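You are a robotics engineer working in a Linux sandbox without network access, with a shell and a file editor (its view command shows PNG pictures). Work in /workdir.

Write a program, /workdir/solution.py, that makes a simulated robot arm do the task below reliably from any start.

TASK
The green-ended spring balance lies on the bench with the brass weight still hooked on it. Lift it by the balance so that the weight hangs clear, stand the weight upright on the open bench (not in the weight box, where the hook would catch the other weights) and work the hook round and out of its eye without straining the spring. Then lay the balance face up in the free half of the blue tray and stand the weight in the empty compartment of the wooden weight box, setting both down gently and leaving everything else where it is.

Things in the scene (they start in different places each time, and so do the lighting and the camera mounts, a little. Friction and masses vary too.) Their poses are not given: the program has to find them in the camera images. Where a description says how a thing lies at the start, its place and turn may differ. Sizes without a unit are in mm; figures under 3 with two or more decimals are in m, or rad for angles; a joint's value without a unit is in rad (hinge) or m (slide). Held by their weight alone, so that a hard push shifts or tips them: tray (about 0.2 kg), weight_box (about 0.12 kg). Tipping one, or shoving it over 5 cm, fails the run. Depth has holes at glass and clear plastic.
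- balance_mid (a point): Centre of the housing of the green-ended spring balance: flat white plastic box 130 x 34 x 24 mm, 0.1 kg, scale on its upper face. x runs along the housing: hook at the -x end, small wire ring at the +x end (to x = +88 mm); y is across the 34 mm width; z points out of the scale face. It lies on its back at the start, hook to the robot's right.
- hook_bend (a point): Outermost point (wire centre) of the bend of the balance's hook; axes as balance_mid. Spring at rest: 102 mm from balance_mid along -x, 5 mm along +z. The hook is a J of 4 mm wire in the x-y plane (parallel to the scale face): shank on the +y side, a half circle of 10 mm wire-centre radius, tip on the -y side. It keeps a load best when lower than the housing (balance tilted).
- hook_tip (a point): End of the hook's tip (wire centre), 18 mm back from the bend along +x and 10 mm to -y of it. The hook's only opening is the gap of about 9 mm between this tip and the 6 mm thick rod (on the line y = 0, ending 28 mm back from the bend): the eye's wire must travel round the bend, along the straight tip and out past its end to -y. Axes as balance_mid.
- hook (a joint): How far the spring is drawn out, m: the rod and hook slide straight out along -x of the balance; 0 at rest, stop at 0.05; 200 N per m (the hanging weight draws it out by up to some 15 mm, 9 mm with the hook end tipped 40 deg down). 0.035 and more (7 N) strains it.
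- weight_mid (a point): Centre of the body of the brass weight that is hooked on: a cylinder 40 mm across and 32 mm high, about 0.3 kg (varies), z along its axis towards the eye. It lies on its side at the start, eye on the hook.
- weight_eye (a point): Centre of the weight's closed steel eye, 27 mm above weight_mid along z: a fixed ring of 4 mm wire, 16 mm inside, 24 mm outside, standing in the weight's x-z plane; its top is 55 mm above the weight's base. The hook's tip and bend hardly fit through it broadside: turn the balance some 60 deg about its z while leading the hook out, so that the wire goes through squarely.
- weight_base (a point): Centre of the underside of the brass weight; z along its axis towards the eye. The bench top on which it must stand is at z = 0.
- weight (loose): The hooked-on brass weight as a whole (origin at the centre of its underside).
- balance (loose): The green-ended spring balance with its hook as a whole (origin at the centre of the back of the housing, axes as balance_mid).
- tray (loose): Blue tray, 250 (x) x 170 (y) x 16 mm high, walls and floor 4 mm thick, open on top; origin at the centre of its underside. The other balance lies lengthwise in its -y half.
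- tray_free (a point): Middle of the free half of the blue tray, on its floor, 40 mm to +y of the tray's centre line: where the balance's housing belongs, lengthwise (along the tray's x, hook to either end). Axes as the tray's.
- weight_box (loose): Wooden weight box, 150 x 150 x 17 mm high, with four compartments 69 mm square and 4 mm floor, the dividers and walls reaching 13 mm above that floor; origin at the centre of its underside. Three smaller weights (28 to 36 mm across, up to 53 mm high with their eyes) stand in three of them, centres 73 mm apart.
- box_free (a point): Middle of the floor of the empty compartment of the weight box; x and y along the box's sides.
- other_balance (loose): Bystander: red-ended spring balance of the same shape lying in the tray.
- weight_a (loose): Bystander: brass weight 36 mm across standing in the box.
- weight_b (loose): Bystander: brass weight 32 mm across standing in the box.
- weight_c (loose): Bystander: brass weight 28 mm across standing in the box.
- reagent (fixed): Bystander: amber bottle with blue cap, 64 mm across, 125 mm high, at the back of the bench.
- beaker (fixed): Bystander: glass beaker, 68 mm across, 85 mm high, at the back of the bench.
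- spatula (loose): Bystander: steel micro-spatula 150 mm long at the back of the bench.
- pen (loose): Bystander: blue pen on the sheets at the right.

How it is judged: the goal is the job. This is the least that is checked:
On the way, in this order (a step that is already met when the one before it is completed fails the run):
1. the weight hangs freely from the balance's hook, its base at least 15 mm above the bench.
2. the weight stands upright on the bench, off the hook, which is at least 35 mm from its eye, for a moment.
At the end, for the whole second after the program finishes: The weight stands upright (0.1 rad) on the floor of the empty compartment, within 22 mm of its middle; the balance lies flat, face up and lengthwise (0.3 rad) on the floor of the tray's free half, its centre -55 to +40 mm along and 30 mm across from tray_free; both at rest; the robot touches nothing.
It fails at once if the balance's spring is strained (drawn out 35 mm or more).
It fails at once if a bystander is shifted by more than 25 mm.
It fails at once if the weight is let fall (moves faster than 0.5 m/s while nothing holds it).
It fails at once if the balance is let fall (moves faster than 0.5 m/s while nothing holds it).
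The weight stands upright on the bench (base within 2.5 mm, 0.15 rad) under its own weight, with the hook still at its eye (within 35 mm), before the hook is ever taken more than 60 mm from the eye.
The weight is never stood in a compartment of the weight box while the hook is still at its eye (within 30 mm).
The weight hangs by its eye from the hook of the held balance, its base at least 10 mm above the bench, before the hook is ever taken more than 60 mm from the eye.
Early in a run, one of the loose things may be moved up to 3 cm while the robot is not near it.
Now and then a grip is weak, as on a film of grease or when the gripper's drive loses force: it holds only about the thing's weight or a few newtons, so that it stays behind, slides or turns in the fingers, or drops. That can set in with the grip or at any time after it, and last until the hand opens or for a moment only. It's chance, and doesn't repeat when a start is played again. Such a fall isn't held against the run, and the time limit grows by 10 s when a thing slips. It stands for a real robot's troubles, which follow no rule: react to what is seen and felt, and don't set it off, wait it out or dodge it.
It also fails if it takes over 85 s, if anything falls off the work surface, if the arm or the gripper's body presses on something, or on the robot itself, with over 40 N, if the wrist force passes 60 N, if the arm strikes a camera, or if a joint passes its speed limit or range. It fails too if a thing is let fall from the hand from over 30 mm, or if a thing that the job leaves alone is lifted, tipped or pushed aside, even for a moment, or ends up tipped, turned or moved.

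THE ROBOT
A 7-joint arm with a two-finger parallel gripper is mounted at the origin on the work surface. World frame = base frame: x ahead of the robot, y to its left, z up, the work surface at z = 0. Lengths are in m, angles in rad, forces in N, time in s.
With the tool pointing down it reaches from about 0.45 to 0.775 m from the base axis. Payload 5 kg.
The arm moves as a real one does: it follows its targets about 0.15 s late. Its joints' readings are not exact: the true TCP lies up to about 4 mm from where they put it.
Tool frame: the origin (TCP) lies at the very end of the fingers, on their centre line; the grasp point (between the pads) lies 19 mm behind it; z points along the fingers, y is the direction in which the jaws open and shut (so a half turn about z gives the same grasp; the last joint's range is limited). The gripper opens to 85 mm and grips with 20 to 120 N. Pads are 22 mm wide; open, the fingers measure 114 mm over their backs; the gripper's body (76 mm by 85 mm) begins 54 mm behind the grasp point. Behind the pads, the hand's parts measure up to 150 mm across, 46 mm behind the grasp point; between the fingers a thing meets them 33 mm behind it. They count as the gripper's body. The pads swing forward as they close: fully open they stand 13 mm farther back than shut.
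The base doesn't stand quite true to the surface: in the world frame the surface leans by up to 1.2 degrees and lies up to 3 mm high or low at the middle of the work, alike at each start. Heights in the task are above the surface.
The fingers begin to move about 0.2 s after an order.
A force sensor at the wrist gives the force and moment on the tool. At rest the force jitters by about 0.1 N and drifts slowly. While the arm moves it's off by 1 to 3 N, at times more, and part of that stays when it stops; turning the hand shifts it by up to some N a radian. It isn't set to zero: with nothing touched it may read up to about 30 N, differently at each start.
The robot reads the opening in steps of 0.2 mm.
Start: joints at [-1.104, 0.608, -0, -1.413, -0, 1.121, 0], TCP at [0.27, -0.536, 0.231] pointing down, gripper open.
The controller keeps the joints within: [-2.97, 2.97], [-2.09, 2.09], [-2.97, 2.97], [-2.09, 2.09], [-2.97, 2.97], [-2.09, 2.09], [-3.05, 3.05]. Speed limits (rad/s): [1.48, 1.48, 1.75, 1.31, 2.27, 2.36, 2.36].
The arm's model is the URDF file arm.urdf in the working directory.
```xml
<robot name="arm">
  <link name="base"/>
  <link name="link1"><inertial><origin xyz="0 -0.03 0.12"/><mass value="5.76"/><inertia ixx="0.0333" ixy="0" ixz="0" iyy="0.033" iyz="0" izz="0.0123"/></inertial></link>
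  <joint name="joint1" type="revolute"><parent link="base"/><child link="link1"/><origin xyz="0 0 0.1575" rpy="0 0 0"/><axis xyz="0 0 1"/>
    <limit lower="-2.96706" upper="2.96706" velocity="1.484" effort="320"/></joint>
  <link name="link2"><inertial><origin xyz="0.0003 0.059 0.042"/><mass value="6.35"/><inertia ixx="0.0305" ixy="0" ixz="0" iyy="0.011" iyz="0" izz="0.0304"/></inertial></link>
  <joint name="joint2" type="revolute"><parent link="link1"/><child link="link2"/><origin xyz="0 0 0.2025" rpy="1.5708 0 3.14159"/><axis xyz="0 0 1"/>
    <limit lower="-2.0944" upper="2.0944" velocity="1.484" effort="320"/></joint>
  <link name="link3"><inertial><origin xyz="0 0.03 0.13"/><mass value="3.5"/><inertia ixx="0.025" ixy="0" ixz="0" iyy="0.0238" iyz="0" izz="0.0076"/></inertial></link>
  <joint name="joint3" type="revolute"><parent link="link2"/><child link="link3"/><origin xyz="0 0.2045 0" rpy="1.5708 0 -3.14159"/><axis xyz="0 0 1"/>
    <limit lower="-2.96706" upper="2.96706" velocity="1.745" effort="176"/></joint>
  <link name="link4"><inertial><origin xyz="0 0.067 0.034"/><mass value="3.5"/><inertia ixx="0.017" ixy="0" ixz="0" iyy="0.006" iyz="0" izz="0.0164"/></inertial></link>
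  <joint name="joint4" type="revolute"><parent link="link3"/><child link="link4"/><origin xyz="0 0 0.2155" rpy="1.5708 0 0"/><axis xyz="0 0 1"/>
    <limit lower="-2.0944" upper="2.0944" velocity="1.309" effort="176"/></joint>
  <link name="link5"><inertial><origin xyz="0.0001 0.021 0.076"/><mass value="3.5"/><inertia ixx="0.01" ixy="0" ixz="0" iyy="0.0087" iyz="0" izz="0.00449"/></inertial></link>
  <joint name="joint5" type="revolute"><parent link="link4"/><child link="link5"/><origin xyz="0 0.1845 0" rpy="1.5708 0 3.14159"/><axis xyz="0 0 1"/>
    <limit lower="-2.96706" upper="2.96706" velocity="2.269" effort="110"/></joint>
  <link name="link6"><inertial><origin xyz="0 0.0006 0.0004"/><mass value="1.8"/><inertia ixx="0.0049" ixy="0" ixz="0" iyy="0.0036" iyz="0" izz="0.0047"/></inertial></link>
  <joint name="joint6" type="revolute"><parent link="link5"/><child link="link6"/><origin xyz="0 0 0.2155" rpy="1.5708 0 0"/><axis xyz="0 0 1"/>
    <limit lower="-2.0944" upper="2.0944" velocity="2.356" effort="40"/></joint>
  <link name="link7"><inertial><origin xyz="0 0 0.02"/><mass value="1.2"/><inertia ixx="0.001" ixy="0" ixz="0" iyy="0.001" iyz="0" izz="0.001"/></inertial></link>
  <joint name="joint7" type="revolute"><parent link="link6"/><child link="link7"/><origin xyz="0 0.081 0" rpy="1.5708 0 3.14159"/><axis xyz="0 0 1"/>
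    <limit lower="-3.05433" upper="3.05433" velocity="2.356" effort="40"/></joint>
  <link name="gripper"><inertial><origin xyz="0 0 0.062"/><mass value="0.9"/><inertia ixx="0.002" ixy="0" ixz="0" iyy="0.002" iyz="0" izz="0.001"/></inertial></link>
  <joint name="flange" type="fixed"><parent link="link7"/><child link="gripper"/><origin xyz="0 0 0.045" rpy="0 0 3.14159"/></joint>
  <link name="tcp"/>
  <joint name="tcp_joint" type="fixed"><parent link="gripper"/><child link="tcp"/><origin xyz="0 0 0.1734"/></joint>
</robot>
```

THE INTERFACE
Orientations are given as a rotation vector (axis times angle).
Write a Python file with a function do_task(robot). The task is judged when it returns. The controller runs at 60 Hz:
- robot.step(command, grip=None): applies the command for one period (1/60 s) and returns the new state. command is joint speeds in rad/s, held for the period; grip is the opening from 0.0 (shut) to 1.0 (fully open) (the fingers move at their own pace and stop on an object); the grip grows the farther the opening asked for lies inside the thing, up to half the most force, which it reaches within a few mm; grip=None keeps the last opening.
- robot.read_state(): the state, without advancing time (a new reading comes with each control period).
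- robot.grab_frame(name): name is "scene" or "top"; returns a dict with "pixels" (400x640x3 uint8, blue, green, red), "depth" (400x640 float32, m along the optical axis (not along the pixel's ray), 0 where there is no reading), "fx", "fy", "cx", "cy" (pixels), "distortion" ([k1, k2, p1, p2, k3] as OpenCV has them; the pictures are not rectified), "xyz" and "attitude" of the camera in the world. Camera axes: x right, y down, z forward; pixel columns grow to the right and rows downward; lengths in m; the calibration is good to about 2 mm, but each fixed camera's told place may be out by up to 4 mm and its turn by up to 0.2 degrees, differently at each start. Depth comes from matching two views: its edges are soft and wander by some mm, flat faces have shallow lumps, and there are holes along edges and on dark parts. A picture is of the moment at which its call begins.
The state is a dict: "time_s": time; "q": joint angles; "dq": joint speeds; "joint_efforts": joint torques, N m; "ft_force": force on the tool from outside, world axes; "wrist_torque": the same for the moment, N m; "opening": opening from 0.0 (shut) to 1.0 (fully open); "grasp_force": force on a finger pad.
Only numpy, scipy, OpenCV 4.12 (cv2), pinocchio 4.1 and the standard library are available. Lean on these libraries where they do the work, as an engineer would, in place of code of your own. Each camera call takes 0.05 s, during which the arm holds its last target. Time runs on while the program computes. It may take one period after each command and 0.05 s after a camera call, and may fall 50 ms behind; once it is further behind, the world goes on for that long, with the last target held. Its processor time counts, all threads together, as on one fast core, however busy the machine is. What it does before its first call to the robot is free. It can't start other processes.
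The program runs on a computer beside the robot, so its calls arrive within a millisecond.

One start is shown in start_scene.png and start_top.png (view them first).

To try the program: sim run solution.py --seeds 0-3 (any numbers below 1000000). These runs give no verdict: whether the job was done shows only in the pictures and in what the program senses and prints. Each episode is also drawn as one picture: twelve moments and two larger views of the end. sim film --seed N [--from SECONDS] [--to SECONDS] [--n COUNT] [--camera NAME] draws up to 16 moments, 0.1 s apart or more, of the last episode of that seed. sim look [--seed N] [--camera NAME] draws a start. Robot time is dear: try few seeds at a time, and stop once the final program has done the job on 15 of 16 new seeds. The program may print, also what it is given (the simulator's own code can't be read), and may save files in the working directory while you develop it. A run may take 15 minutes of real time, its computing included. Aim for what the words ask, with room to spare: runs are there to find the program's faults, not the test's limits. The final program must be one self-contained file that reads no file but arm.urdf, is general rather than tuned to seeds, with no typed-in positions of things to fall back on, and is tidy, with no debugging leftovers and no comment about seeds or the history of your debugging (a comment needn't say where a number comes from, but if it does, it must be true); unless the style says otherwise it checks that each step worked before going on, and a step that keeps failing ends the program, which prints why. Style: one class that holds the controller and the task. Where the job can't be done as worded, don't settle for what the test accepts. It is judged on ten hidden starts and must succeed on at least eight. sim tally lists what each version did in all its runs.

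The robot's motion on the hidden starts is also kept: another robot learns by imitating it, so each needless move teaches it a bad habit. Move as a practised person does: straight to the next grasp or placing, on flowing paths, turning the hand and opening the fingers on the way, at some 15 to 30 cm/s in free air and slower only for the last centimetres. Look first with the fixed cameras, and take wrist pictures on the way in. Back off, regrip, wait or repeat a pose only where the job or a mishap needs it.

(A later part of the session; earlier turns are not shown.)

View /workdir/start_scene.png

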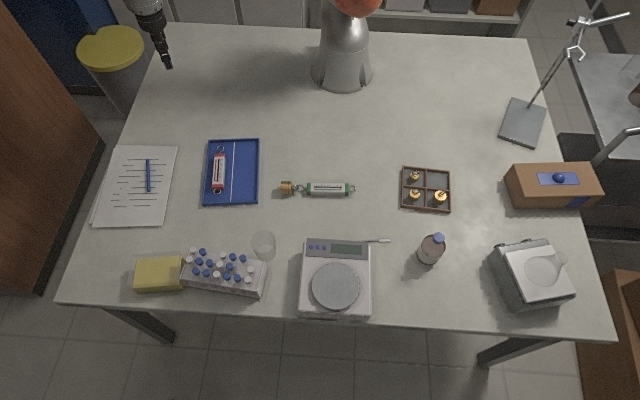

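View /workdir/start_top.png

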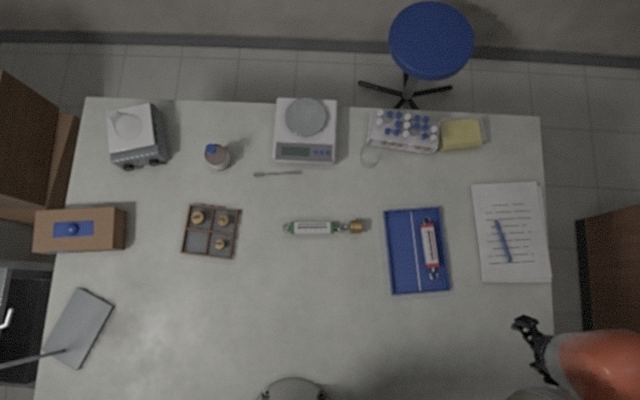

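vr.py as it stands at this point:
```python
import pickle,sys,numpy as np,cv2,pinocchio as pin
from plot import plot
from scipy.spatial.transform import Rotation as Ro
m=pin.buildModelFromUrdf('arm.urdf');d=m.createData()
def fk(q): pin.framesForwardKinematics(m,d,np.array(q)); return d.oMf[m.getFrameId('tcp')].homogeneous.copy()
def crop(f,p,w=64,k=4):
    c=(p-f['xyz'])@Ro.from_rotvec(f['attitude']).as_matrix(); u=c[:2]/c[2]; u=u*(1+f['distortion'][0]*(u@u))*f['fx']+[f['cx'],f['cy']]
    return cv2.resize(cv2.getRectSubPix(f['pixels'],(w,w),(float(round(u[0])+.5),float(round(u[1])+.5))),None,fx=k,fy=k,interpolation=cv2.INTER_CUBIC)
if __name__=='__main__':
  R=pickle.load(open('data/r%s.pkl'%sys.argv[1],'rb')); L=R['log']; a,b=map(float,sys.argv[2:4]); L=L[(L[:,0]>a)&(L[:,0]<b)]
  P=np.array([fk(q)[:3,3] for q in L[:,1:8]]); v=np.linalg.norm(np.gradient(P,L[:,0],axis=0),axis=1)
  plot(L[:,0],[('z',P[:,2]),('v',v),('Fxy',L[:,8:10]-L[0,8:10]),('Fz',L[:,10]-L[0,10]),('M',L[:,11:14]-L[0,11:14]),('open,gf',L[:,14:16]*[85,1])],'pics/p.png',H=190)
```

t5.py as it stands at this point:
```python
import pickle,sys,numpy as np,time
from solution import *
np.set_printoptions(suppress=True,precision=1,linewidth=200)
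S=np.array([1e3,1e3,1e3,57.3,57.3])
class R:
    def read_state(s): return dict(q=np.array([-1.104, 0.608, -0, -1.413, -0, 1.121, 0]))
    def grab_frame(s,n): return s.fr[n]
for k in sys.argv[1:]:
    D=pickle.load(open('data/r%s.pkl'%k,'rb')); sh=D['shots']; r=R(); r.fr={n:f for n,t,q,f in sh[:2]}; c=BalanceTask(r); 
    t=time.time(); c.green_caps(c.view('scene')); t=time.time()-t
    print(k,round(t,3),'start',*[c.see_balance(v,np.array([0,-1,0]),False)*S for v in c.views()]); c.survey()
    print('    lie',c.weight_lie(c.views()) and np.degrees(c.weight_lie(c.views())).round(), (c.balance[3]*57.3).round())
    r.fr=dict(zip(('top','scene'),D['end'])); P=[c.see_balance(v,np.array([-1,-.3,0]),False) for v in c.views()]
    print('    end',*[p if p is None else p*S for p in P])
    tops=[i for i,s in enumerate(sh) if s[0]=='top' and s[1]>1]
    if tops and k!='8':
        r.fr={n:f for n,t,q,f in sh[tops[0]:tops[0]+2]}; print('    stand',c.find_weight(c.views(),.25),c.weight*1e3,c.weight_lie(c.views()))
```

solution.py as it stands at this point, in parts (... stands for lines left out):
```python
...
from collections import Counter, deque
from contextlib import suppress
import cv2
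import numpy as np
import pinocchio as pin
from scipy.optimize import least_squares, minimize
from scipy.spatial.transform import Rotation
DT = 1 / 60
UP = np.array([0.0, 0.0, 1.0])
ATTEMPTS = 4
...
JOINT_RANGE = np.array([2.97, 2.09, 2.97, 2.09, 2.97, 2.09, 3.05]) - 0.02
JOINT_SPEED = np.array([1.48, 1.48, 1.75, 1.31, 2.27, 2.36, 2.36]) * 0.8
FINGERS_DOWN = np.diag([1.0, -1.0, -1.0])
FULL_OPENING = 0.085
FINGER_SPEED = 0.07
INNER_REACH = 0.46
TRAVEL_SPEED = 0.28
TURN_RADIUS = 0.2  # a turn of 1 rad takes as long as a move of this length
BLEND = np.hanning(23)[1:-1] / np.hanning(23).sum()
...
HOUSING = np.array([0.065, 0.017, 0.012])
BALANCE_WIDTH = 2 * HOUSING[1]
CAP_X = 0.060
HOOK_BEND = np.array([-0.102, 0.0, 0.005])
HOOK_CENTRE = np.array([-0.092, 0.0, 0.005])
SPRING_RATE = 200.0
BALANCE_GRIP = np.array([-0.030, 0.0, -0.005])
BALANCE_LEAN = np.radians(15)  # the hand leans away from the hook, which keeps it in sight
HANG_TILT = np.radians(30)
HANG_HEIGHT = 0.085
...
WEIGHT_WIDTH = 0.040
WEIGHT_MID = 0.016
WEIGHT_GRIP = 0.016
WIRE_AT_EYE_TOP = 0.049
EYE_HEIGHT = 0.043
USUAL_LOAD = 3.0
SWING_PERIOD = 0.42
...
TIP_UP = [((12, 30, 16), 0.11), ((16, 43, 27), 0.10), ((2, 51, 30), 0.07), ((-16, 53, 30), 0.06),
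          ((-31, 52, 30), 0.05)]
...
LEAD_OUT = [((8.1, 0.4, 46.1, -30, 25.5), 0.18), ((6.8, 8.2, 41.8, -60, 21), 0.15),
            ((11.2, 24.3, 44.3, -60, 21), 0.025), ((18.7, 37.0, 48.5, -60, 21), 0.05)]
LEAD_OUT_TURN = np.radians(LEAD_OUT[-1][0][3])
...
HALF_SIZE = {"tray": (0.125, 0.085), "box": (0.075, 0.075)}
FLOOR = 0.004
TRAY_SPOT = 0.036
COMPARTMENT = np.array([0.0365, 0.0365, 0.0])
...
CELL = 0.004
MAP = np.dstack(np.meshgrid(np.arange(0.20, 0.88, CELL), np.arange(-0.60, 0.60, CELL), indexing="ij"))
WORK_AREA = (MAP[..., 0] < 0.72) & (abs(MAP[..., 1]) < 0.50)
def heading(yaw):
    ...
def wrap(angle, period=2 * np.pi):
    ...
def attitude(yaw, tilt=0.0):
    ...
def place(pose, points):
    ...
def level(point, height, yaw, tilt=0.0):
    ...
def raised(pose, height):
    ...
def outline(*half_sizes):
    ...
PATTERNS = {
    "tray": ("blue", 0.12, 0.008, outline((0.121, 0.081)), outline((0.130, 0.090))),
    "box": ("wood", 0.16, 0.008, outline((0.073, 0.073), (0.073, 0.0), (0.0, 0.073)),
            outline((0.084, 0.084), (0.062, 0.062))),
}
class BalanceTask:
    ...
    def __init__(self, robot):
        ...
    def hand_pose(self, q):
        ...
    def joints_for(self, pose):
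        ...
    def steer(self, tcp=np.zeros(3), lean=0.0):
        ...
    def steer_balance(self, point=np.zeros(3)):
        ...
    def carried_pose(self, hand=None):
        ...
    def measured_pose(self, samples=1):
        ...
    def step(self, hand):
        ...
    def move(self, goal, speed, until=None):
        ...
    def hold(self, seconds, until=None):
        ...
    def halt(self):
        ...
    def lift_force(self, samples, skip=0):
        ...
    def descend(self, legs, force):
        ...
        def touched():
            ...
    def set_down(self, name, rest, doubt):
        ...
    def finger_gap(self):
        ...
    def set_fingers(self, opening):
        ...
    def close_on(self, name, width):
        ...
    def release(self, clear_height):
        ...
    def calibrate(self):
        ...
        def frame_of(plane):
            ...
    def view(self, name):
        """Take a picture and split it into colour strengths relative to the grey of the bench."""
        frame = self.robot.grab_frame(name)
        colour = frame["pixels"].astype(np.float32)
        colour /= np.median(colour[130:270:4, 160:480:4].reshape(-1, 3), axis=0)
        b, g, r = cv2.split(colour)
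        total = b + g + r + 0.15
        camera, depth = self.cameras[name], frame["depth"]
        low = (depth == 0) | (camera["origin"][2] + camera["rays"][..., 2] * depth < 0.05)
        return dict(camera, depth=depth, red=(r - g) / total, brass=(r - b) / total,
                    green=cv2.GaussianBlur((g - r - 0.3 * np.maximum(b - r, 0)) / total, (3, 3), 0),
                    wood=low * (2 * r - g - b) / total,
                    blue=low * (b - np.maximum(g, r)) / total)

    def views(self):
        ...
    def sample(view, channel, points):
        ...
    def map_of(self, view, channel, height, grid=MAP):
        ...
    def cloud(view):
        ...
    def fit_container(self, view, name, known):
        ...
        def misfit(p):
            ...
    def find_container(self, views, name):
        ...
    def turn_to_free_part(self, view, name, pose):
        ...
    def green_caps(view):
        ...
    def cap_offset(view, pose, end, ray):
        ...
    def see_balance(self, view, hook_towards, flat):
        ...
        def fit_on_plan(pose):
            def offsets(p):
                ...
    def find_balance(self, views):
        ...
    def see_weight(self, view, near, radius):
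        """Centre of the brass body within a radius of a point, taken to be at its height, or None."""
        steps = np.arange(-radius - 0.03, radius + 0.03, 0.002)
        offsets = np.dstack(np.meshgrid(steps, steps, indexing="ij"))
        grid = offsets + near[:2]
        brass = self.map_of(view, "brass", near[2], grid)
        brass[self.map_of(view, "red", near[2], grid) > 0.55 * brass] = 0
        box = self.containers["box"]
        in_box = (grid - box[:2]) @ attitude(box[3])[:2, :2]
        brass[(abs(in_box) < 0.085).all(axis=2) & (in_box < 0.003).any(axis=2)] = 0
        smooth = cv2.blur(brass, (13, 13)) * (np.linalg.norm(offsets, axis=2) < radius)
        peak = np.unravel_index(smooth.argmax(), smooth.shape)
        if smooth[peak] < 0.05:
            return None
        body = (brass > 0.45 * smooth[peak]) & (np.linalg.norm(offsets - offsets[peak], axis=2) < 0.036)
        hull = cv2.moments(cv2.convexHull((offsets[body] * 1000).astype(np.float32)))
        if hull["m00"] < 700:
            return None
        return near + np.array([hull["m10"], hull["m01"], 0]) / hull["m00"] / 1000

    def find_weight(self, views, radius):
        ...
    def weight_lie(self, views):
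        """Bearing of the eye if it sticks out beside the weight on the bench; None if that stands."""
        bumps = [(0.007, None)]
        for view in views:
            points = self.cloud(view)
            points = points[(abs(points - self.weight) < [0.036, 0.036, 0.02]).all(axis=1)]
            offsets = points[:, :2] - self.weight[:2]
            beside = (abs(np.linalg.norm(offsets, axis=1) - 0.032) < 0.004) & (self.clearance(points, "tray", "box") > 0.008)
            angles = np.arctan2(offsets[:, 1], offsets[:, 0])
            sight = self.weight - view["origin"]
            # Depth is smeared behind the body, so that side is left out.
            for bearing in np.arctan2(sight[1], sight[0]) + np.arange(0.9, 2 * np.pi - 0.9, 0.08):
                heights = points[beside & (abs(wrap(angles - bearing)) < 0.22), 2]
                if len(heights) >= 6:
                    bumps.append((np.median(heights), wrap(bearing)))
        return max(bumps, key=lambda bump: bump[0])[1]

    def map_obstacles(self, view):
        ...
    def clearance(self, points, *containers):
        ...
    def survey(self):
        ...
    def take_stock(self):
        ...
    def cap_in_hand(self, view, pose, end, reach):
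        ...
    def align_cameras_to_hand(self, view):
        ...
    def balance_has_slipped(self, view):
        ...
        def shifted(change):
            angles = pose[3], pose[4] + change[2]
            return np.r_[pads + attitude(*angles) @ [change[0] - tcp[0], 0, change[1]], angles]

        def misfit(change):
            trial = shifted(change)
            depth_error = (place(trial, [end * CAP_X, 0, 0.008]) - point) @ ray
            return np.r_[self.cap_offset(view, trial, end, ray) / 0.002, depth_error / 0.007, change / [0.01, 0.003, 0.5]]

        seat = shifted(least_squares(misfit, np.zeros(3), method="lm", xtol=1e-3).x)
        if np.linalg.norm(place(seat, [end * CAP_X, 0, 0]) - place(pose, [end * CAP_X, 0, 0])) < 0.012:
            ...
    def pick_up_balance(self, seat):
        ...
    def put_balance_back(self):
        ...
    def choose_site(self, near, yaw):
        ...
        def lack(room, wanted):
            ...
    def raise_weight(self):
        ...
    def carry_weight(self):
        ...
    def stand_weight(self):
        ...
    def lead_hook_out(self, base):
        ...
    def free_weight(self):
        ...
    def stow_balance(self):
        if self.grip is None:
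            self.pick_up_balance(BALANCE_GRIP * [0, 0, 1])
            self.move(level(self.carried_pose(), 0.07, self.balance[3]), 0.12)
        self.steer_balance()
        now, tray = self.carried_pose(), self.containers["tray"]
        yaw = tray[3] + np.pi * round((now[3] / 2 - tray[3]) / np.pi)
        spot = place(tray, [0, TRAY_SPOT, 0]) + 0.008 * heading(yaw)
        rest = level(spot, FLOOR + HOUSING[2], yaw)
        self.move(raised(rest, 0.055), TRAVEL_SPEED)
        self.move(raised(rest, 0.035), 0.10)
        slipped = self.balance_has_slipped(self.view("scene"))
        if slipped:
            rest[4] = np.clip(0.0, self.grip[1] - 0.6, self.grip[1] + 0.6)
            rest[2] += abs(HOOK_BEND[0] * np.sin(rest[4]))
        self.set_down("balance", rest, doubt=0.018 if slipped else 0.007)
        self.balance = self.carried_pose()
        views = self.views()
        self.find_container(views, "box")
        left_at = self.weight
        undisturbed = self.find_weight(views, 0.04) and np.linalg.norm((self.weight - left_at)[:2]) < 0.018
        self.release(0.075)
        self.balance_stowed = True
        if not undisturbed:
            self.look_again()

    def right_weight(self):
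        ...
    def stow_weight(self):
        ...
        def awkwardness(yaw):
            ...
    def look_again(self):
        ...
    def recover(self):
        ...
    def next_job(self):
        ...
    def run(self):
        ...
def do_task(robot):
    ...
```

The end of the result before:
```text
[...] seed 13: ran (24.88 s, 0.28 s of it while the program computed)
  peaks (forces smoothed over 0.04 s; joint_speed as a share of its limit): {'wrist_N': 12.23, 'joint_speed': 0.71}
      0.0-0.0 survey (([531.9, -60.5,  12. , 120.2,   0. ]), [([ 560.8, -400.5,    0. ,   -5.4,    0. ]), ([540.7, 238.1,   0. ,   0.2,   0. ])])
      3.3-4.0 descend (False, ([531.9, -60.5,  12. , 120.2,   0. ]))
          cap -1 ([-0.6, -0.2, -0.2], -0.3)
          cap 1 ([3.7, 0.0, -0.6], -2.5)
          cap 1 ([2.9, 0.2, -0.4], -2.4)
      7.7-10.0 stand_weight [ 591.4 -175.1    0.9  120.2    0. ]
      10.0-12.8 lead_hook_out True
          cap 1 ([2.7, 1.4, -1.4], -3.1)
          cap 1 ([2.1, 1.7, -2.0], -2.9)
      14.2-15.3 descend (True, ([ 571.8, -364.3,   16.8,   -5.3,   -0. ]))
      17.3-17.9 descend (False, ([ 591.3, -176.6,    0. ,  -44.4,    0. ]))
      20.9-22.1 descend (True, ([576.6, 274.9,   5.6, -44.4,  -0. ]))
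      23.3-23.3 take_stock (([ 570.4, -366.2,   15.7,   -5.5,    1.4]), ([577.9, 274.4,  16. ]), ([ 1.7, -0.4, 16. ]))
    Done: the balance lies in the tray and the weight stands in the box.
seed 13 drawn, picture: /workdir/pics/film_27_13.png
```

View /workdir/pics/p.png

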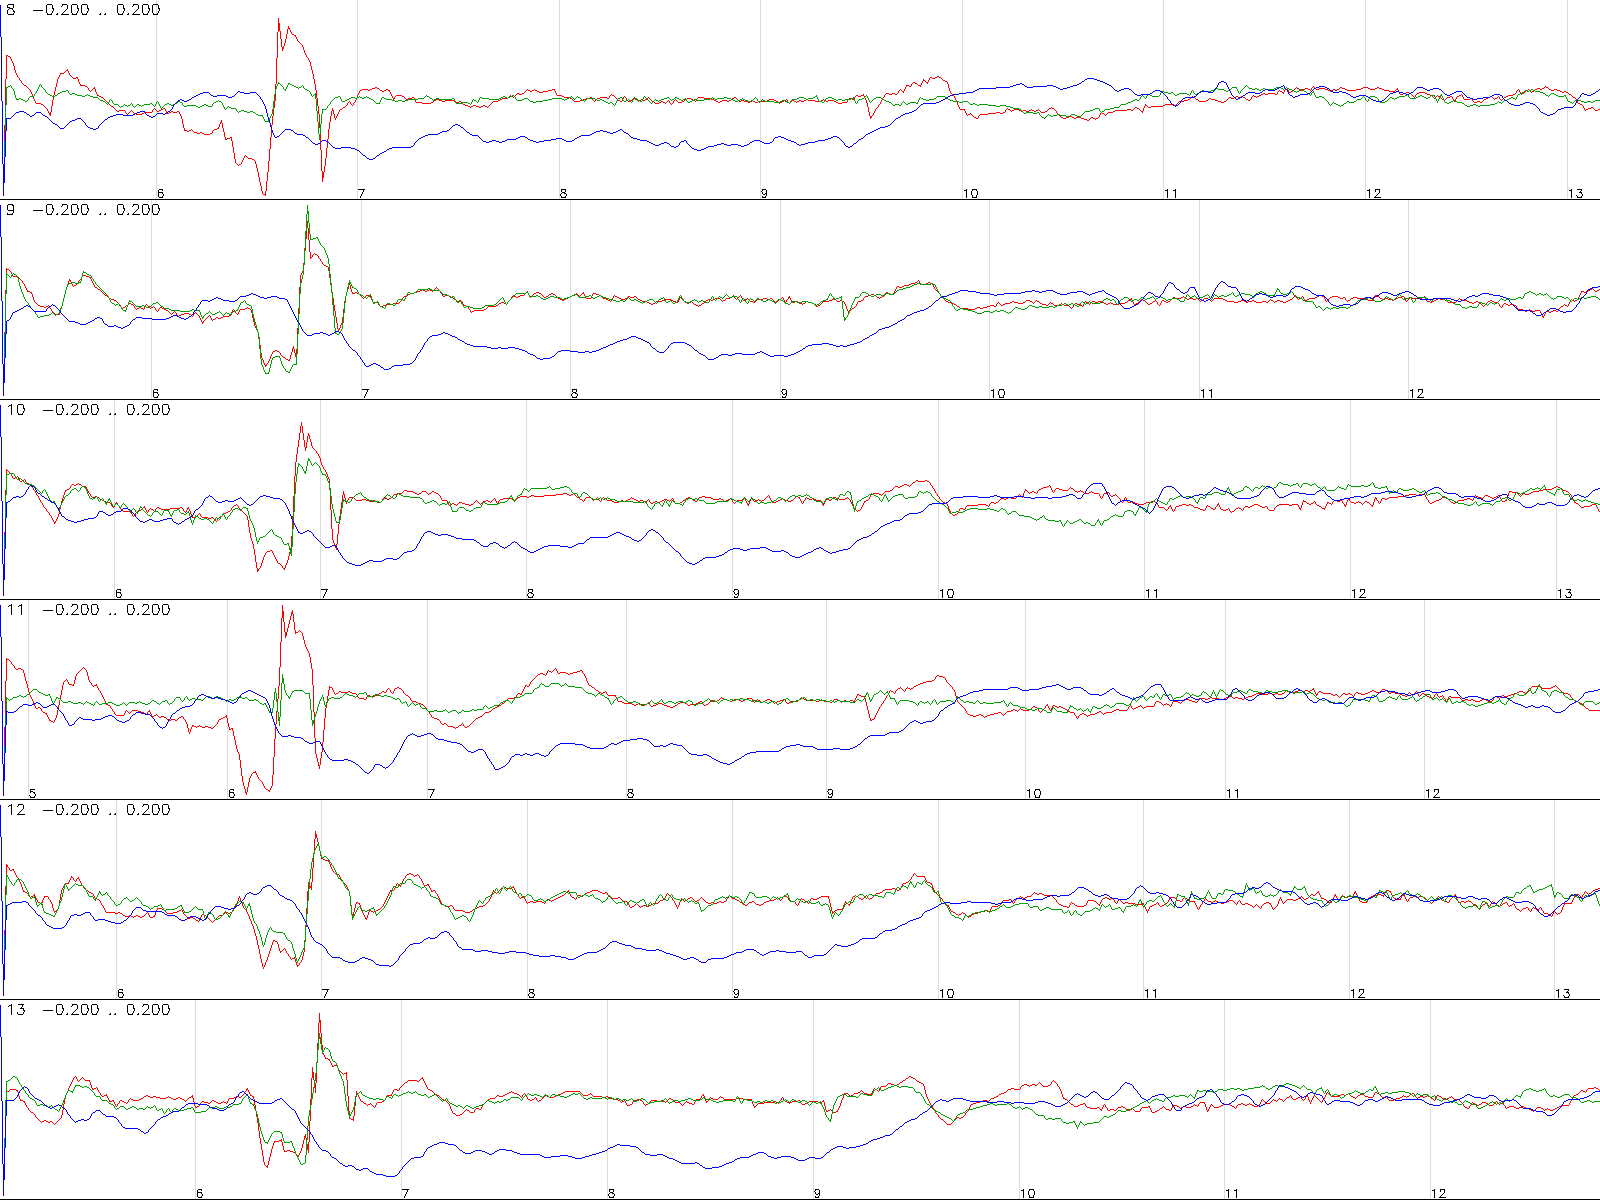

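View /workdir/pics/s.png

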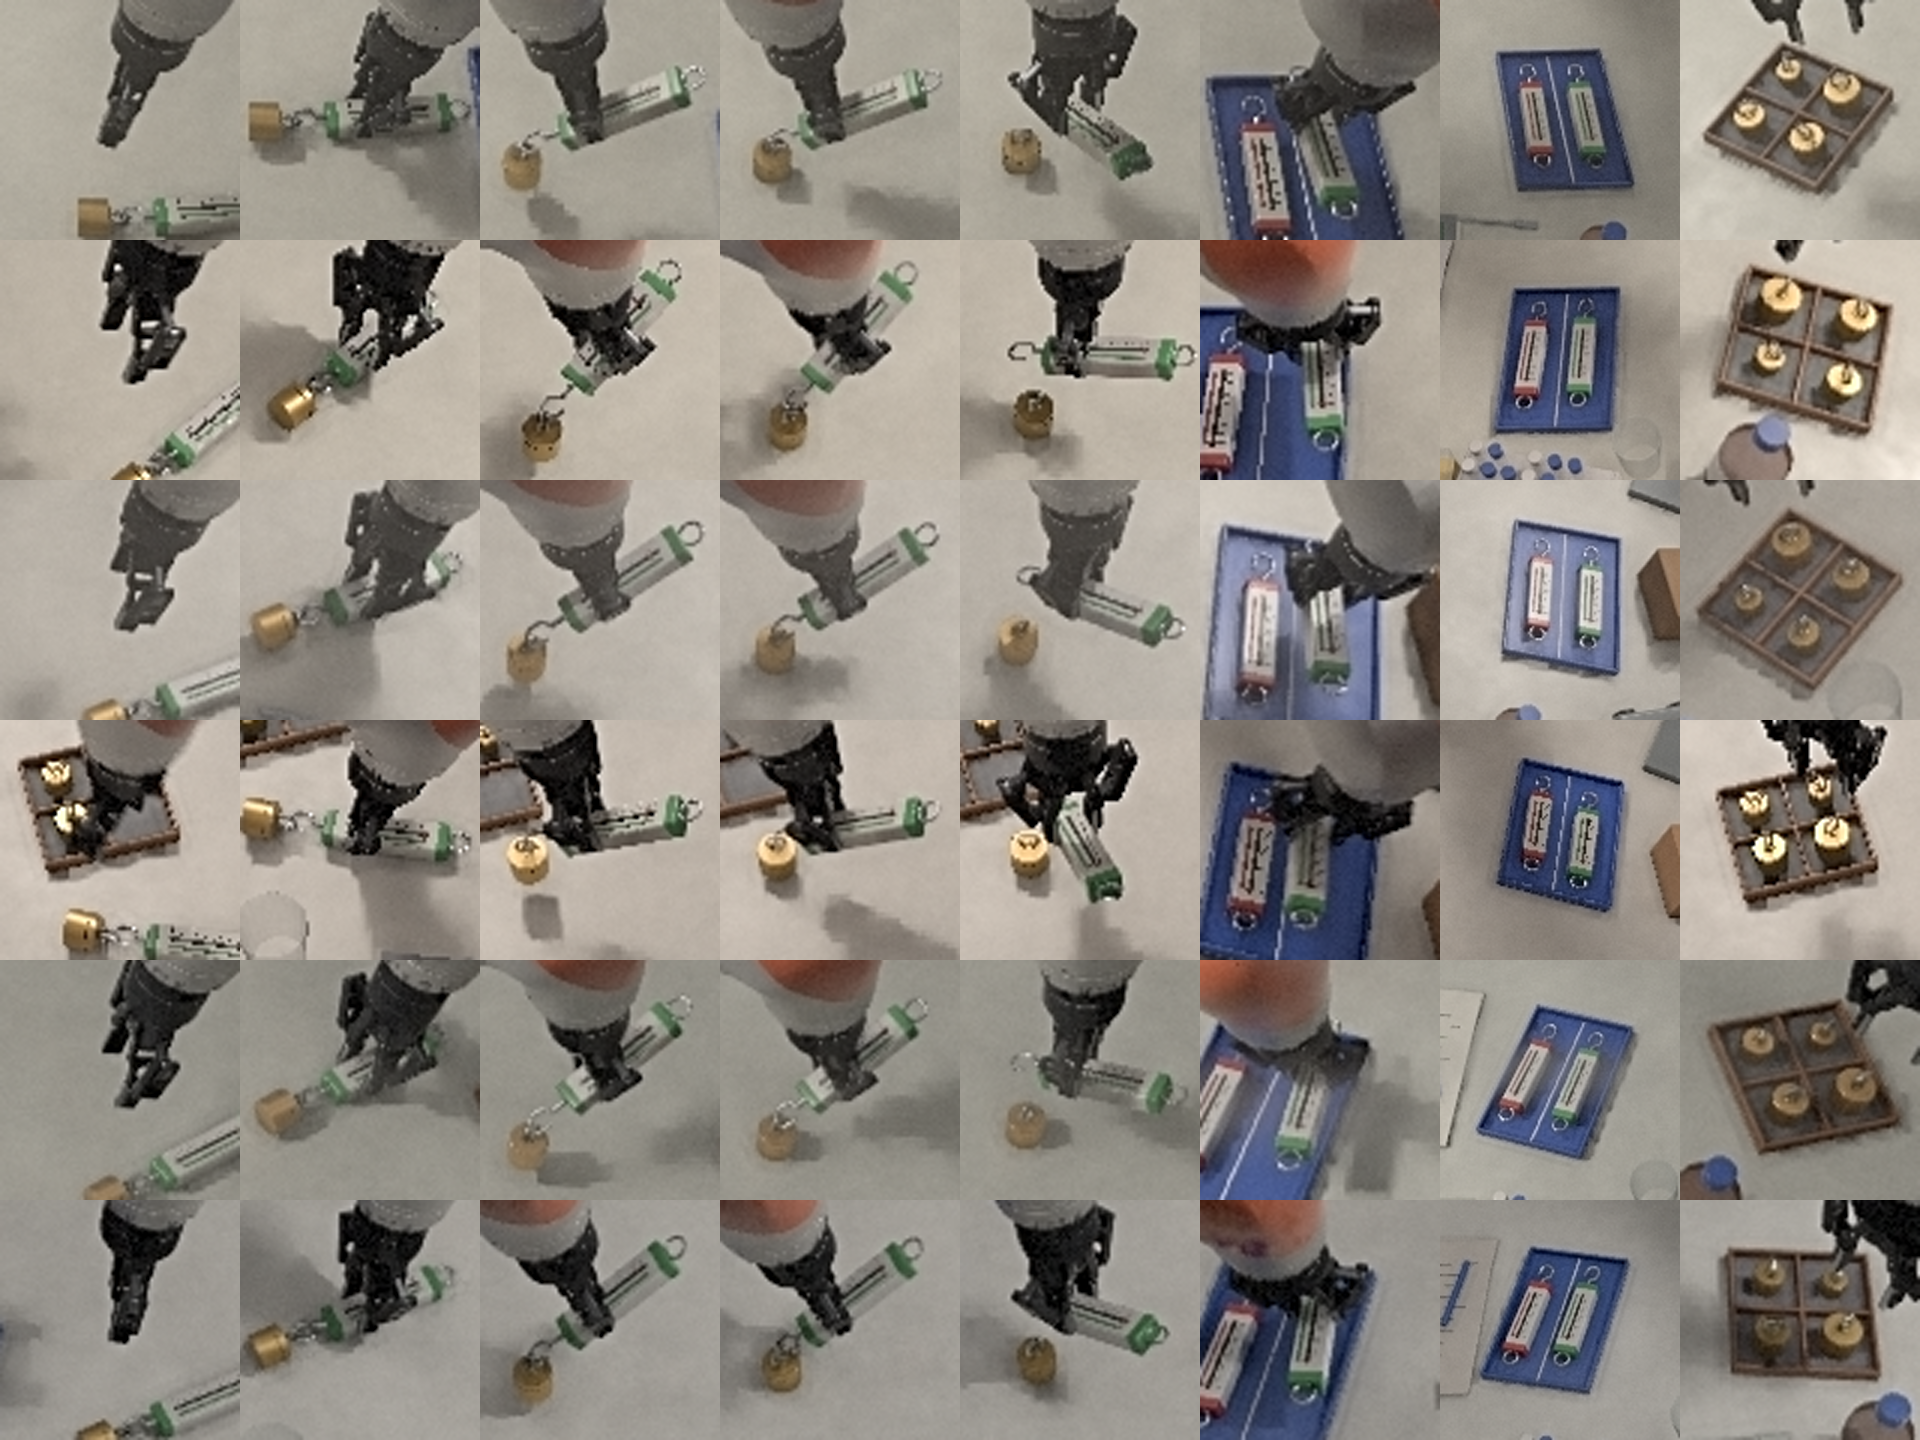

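```bash
cd /workdir; python3 vr.py 11 12 24; python3 - <<'E'
from vr import *
r=[]
for k in (8,9,10,11,12,13):
    R=pickle.load(open('data/r%d.pkl'%k,'rb')); r.append(np.vstack([crop(f,R['cont']['box'][:3],80,4) for f in (R['shots'][1][3],R['end'][1])]))
cv2.imwrite('pics/s.png',np.hstack(r))
E
```

View /workdir/pics/p.png

View /workdir/pics/s.png

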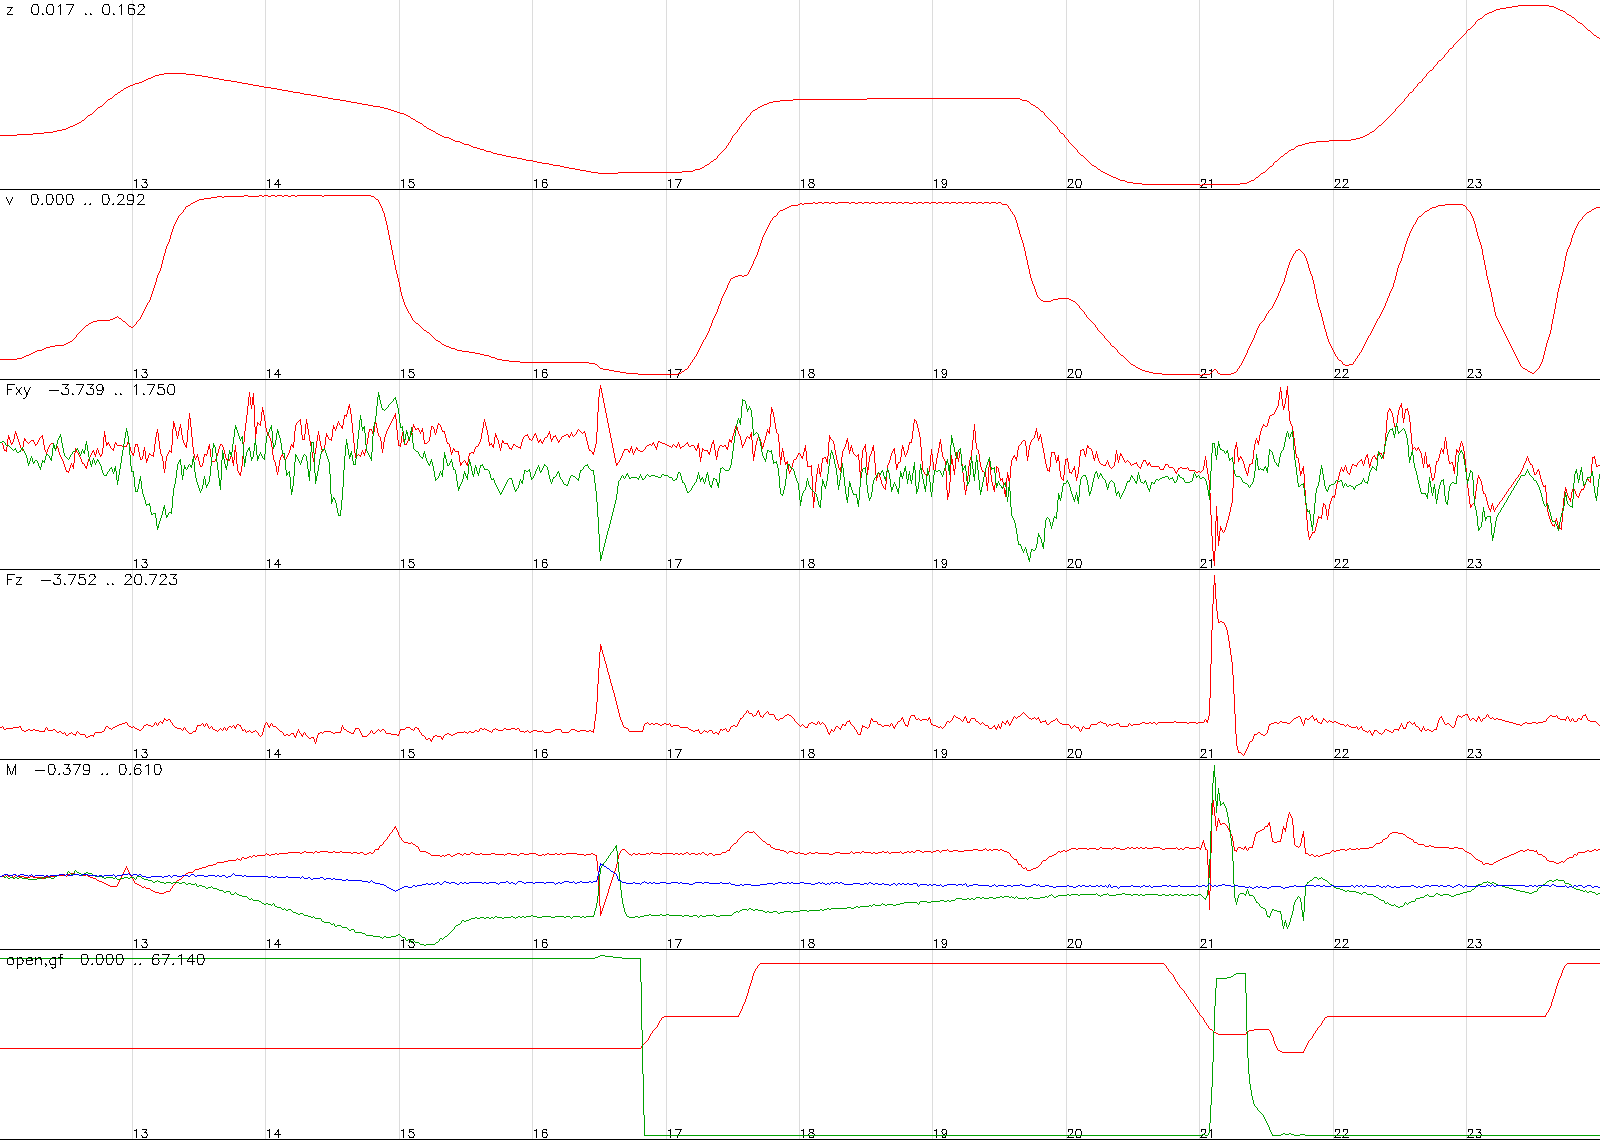

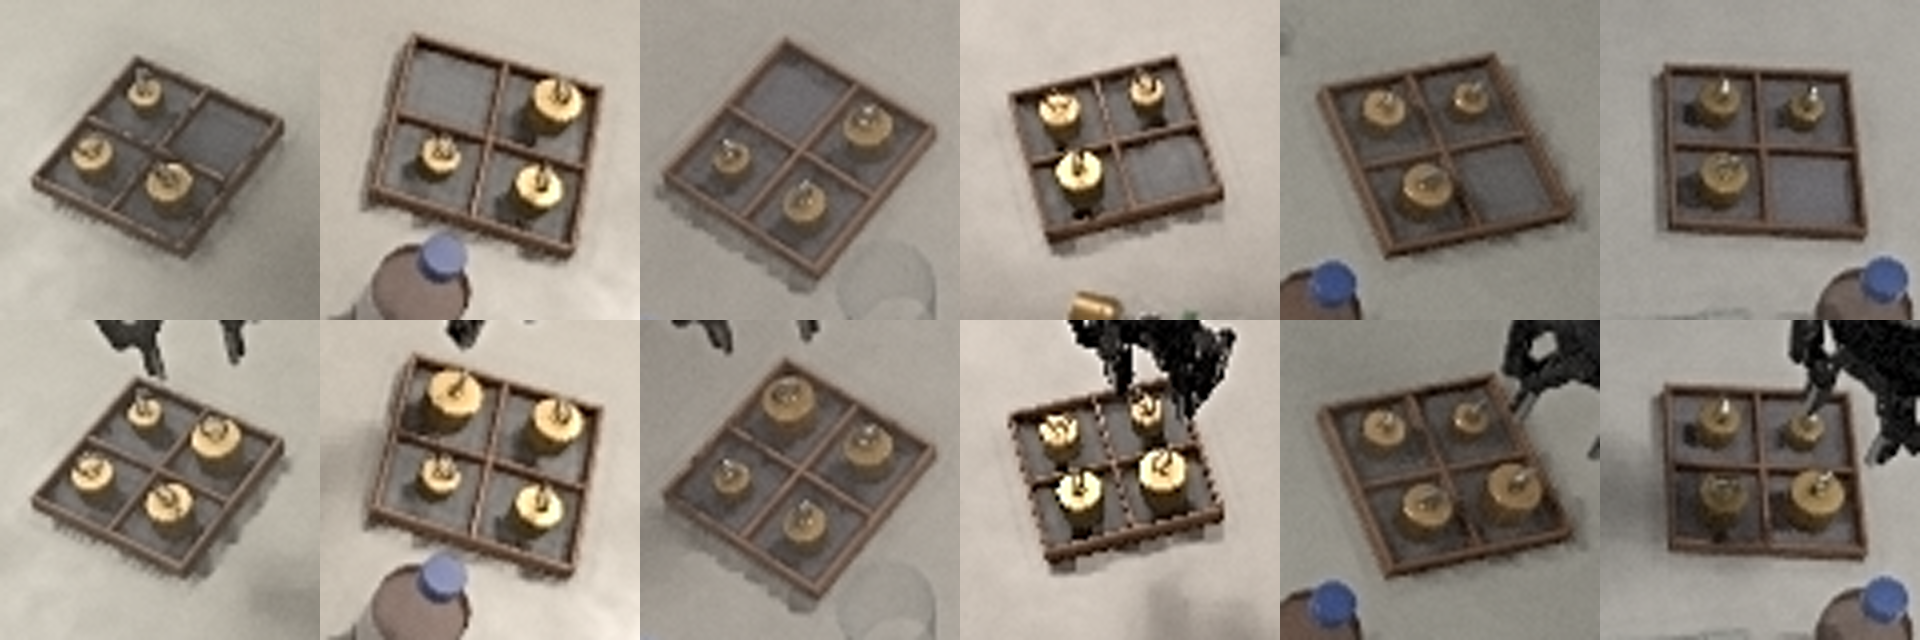

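```bash
cd /workdir; python3 - <<'E'
exec(open('ed.py').read())
rep('''red=(r - g) / total, brass=(r - b) / total,''','''brass=(np.minimum(g, r) - b - 0.5 * np.maximum(r - g - 0.3 * (r - b), 0)) / total,''')
rep('''        brass[self.map_of(view, "red", near[2], grid) > 0.55 * brass] = 0
''','')
rep('smooth[peak] < 0.05','smooth[peak] < 0.03')
rep('0.45 * smooth[peak]','0.5 * smooth[peak]')
rep('''attitude(*angles) @ [change[0] - tcp[0], 0, change[1]], angles]''','''attitude(*angles) @ (change[:3] - [tcp[0], 0, 0]), angles]''')
rep('pose[4] + change[2]','pose[4] + change[3]')
rep('''            return np.r_[self.cap_offset(view, trial, end, ray) / 0.002, depth_error / 0.007, change / [0.01, 0.003, 0.5]]

        seat = shifted(least_squares(misfit, np.zeros(3), method="lm", xtol=1e-3).x)
''','''            return np.r_[self.cap_offset(view, trial, end, ray) / 0.003, depth_error / 0.007,
                         change / [0.01, 0.004, 0.003, 0.3]]

        # The jaws allow no shift along y: that part of the fit only soaks up the camera's error.
        seat = shifted(least_squares(misfit, np.zeros(4), method="lm", xtol=1e-3).x * [1, 0, 1, 1])
''')
rep('''        self.move(raised(rest, 0.035), 0.10)
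''','''        self.move(raised(rest, 0.022), 0.11)
''')
rep('np.arange(0.9, 2 * np.pi - 0.9, 0.08)','np.arange(1.15, 2 * np.pi - 1.15, 0.08)')
rep('bumps = [(0.007, None)]','bumps = []')
rep('''                    bumps.append((np.median(heights), wrap(bearing)))
        return max(bumps, key=lambda bump: bump[0])[1]''','''                    bumps.append(max(np.median(heights) - 0.006, 0) * np.exp(1j * bearing))
        return np.angle(sum(bumps)) if abs(sum(bumps)) > 0.006 else None''')
save()
E
cat >> t5.py <<'E'
    if k not in ('10x',):
        r.fr=dict(zip(('top','scene'),D['end'])); b=c.containers['box']; sp=place(b,COMPARTMENT)+.016*UP
        print('    inbox',[None if w is None else ((w-sp)*1e3).round(1) for w in (c.see_weight(v,sp,.04) for v in c.views())])
        r.fr={n:f for n,t,q,f in sh[:2]};print('    emptybox',[c.see_weight(v,sp,.04) for v in c.views()], [round(float(cv2.blur(c.map_of(v,'brass',.02,np.dstack(np.meshgrid(*[np.arange(-.06,.06,.002)]*2))+place(c.balance,[-.13,0,0])[:2]),(13,13)).max()),3) for v in c.views()])
E
python3 t5.py 0 1 2 3 4 5 6 7 8 9 10 11 12 13| grep "lie\|stand\|box" | sed 's/array//g' | paste - - - -
```

```text
    lie 103.0 105.0	    stand True [535.7  24.5  16. ] None	    inbox [([-21.3,   3.9,   0. ]), ([-10.1,   0.7,   0. ])]	    emptybox [None, None] [0.072, 0.072]
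    lie 94.0 89.0	    stand True [ 536.6 -108.8   16. ] None	    inbox [([3.1, 2.1, 0. ]), ([-2.8, -0.1,  0. ])]	    emptybox [None, None] [0.062, 0.089]
    lie 85.0 82.0	    stand True [532.8 -15.4  16. ] None	    inbox [([-9.8, 20.8,  0. ]), ([-5.6,  3.4,  0. ])]	    emptybox [None, None] [0.073, 0.091]
    lie 81.0 73.0	    stand True [ 526.3 -128.    16. ] None	    inbox [([ 5.1, -1.3,  0. ]), ([-3.2, -5.6,  0. ])]	    emptybox [None, None] [0.072, 0.088]
    lie 110.0 109.0	    stand True [492.9   7.9  16. ] None	    inbox [None, ([-10.2,  -0.7,   0. ])]	    emptybox [None, None] [0.085, 0.075]
    lie 128.0 133.0	    stand True [604.2   5.   16. ] None	    inbox [([-0.9, -2. ,  0. ]), ([-4.7, -1.9,  0. ])]	    emptybox [None, None] [0.072, 0.103]
    lie 109.0 112.0	    stand True [581.8 -56.5  16. ] None	    inbox [None, ([-7. , -1.9,  0. ])]	    emptybox [None, None] [0.057, 0.087]
    lie 98.0 91.0	    stand True [ 541.3 -184.1   16. ] None	    inbox [([-2.4, -1.2,  0. ]), ([-8.5, -0.2,  0. ])]	    emptybox [None, None] [0.073, 0.084]
    lie 99.0 100.0	    inbox [([5. , 3.2, 0. ]), ([-10.3,  -4.2,   0. ])]	    emptybox [None, None] [0.071, 0.069]	    lie 130.0 138.0
    stand True [567.1  25.2  16. ] None	    inbox [([0.6, 1.1, 0. ]), ([-0.9, -0.6,  0. ])]	    emptybox [None, None] [0.067, 0.097]	    lie 110.0 118.0
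    stand True [600.2   8.1  16. ] None	    inbox [None, ([-10.6,  -4.2,   0. ])]	    emptybox [None, None] [0.055, 0.074]	    lie 83.0 88.0
    stand True [ 533.6 -144.    16. ] None	    inbox [None, ([8.8, 0.7, 0. ])]	    emptybox [None, None] [0.065, 0.106]	    lie 122.0 128.0
    stand True [554.2  40.   16. ] None	    inbox [([ 3.5, -1.3,  0. ]), ([-4.8,  3.4,  0. ])]	    emptybox [None, None] [0.063, 0.054]	    lie 119.0 120.0
    stand True [ 590.9 -176.8   16. ] None	    inbox [([3.1, 0.6, 0. ]), ([-7.2,  1.7,  0. ])]	    emptybox [None, None] [0.063, 0.097]
```

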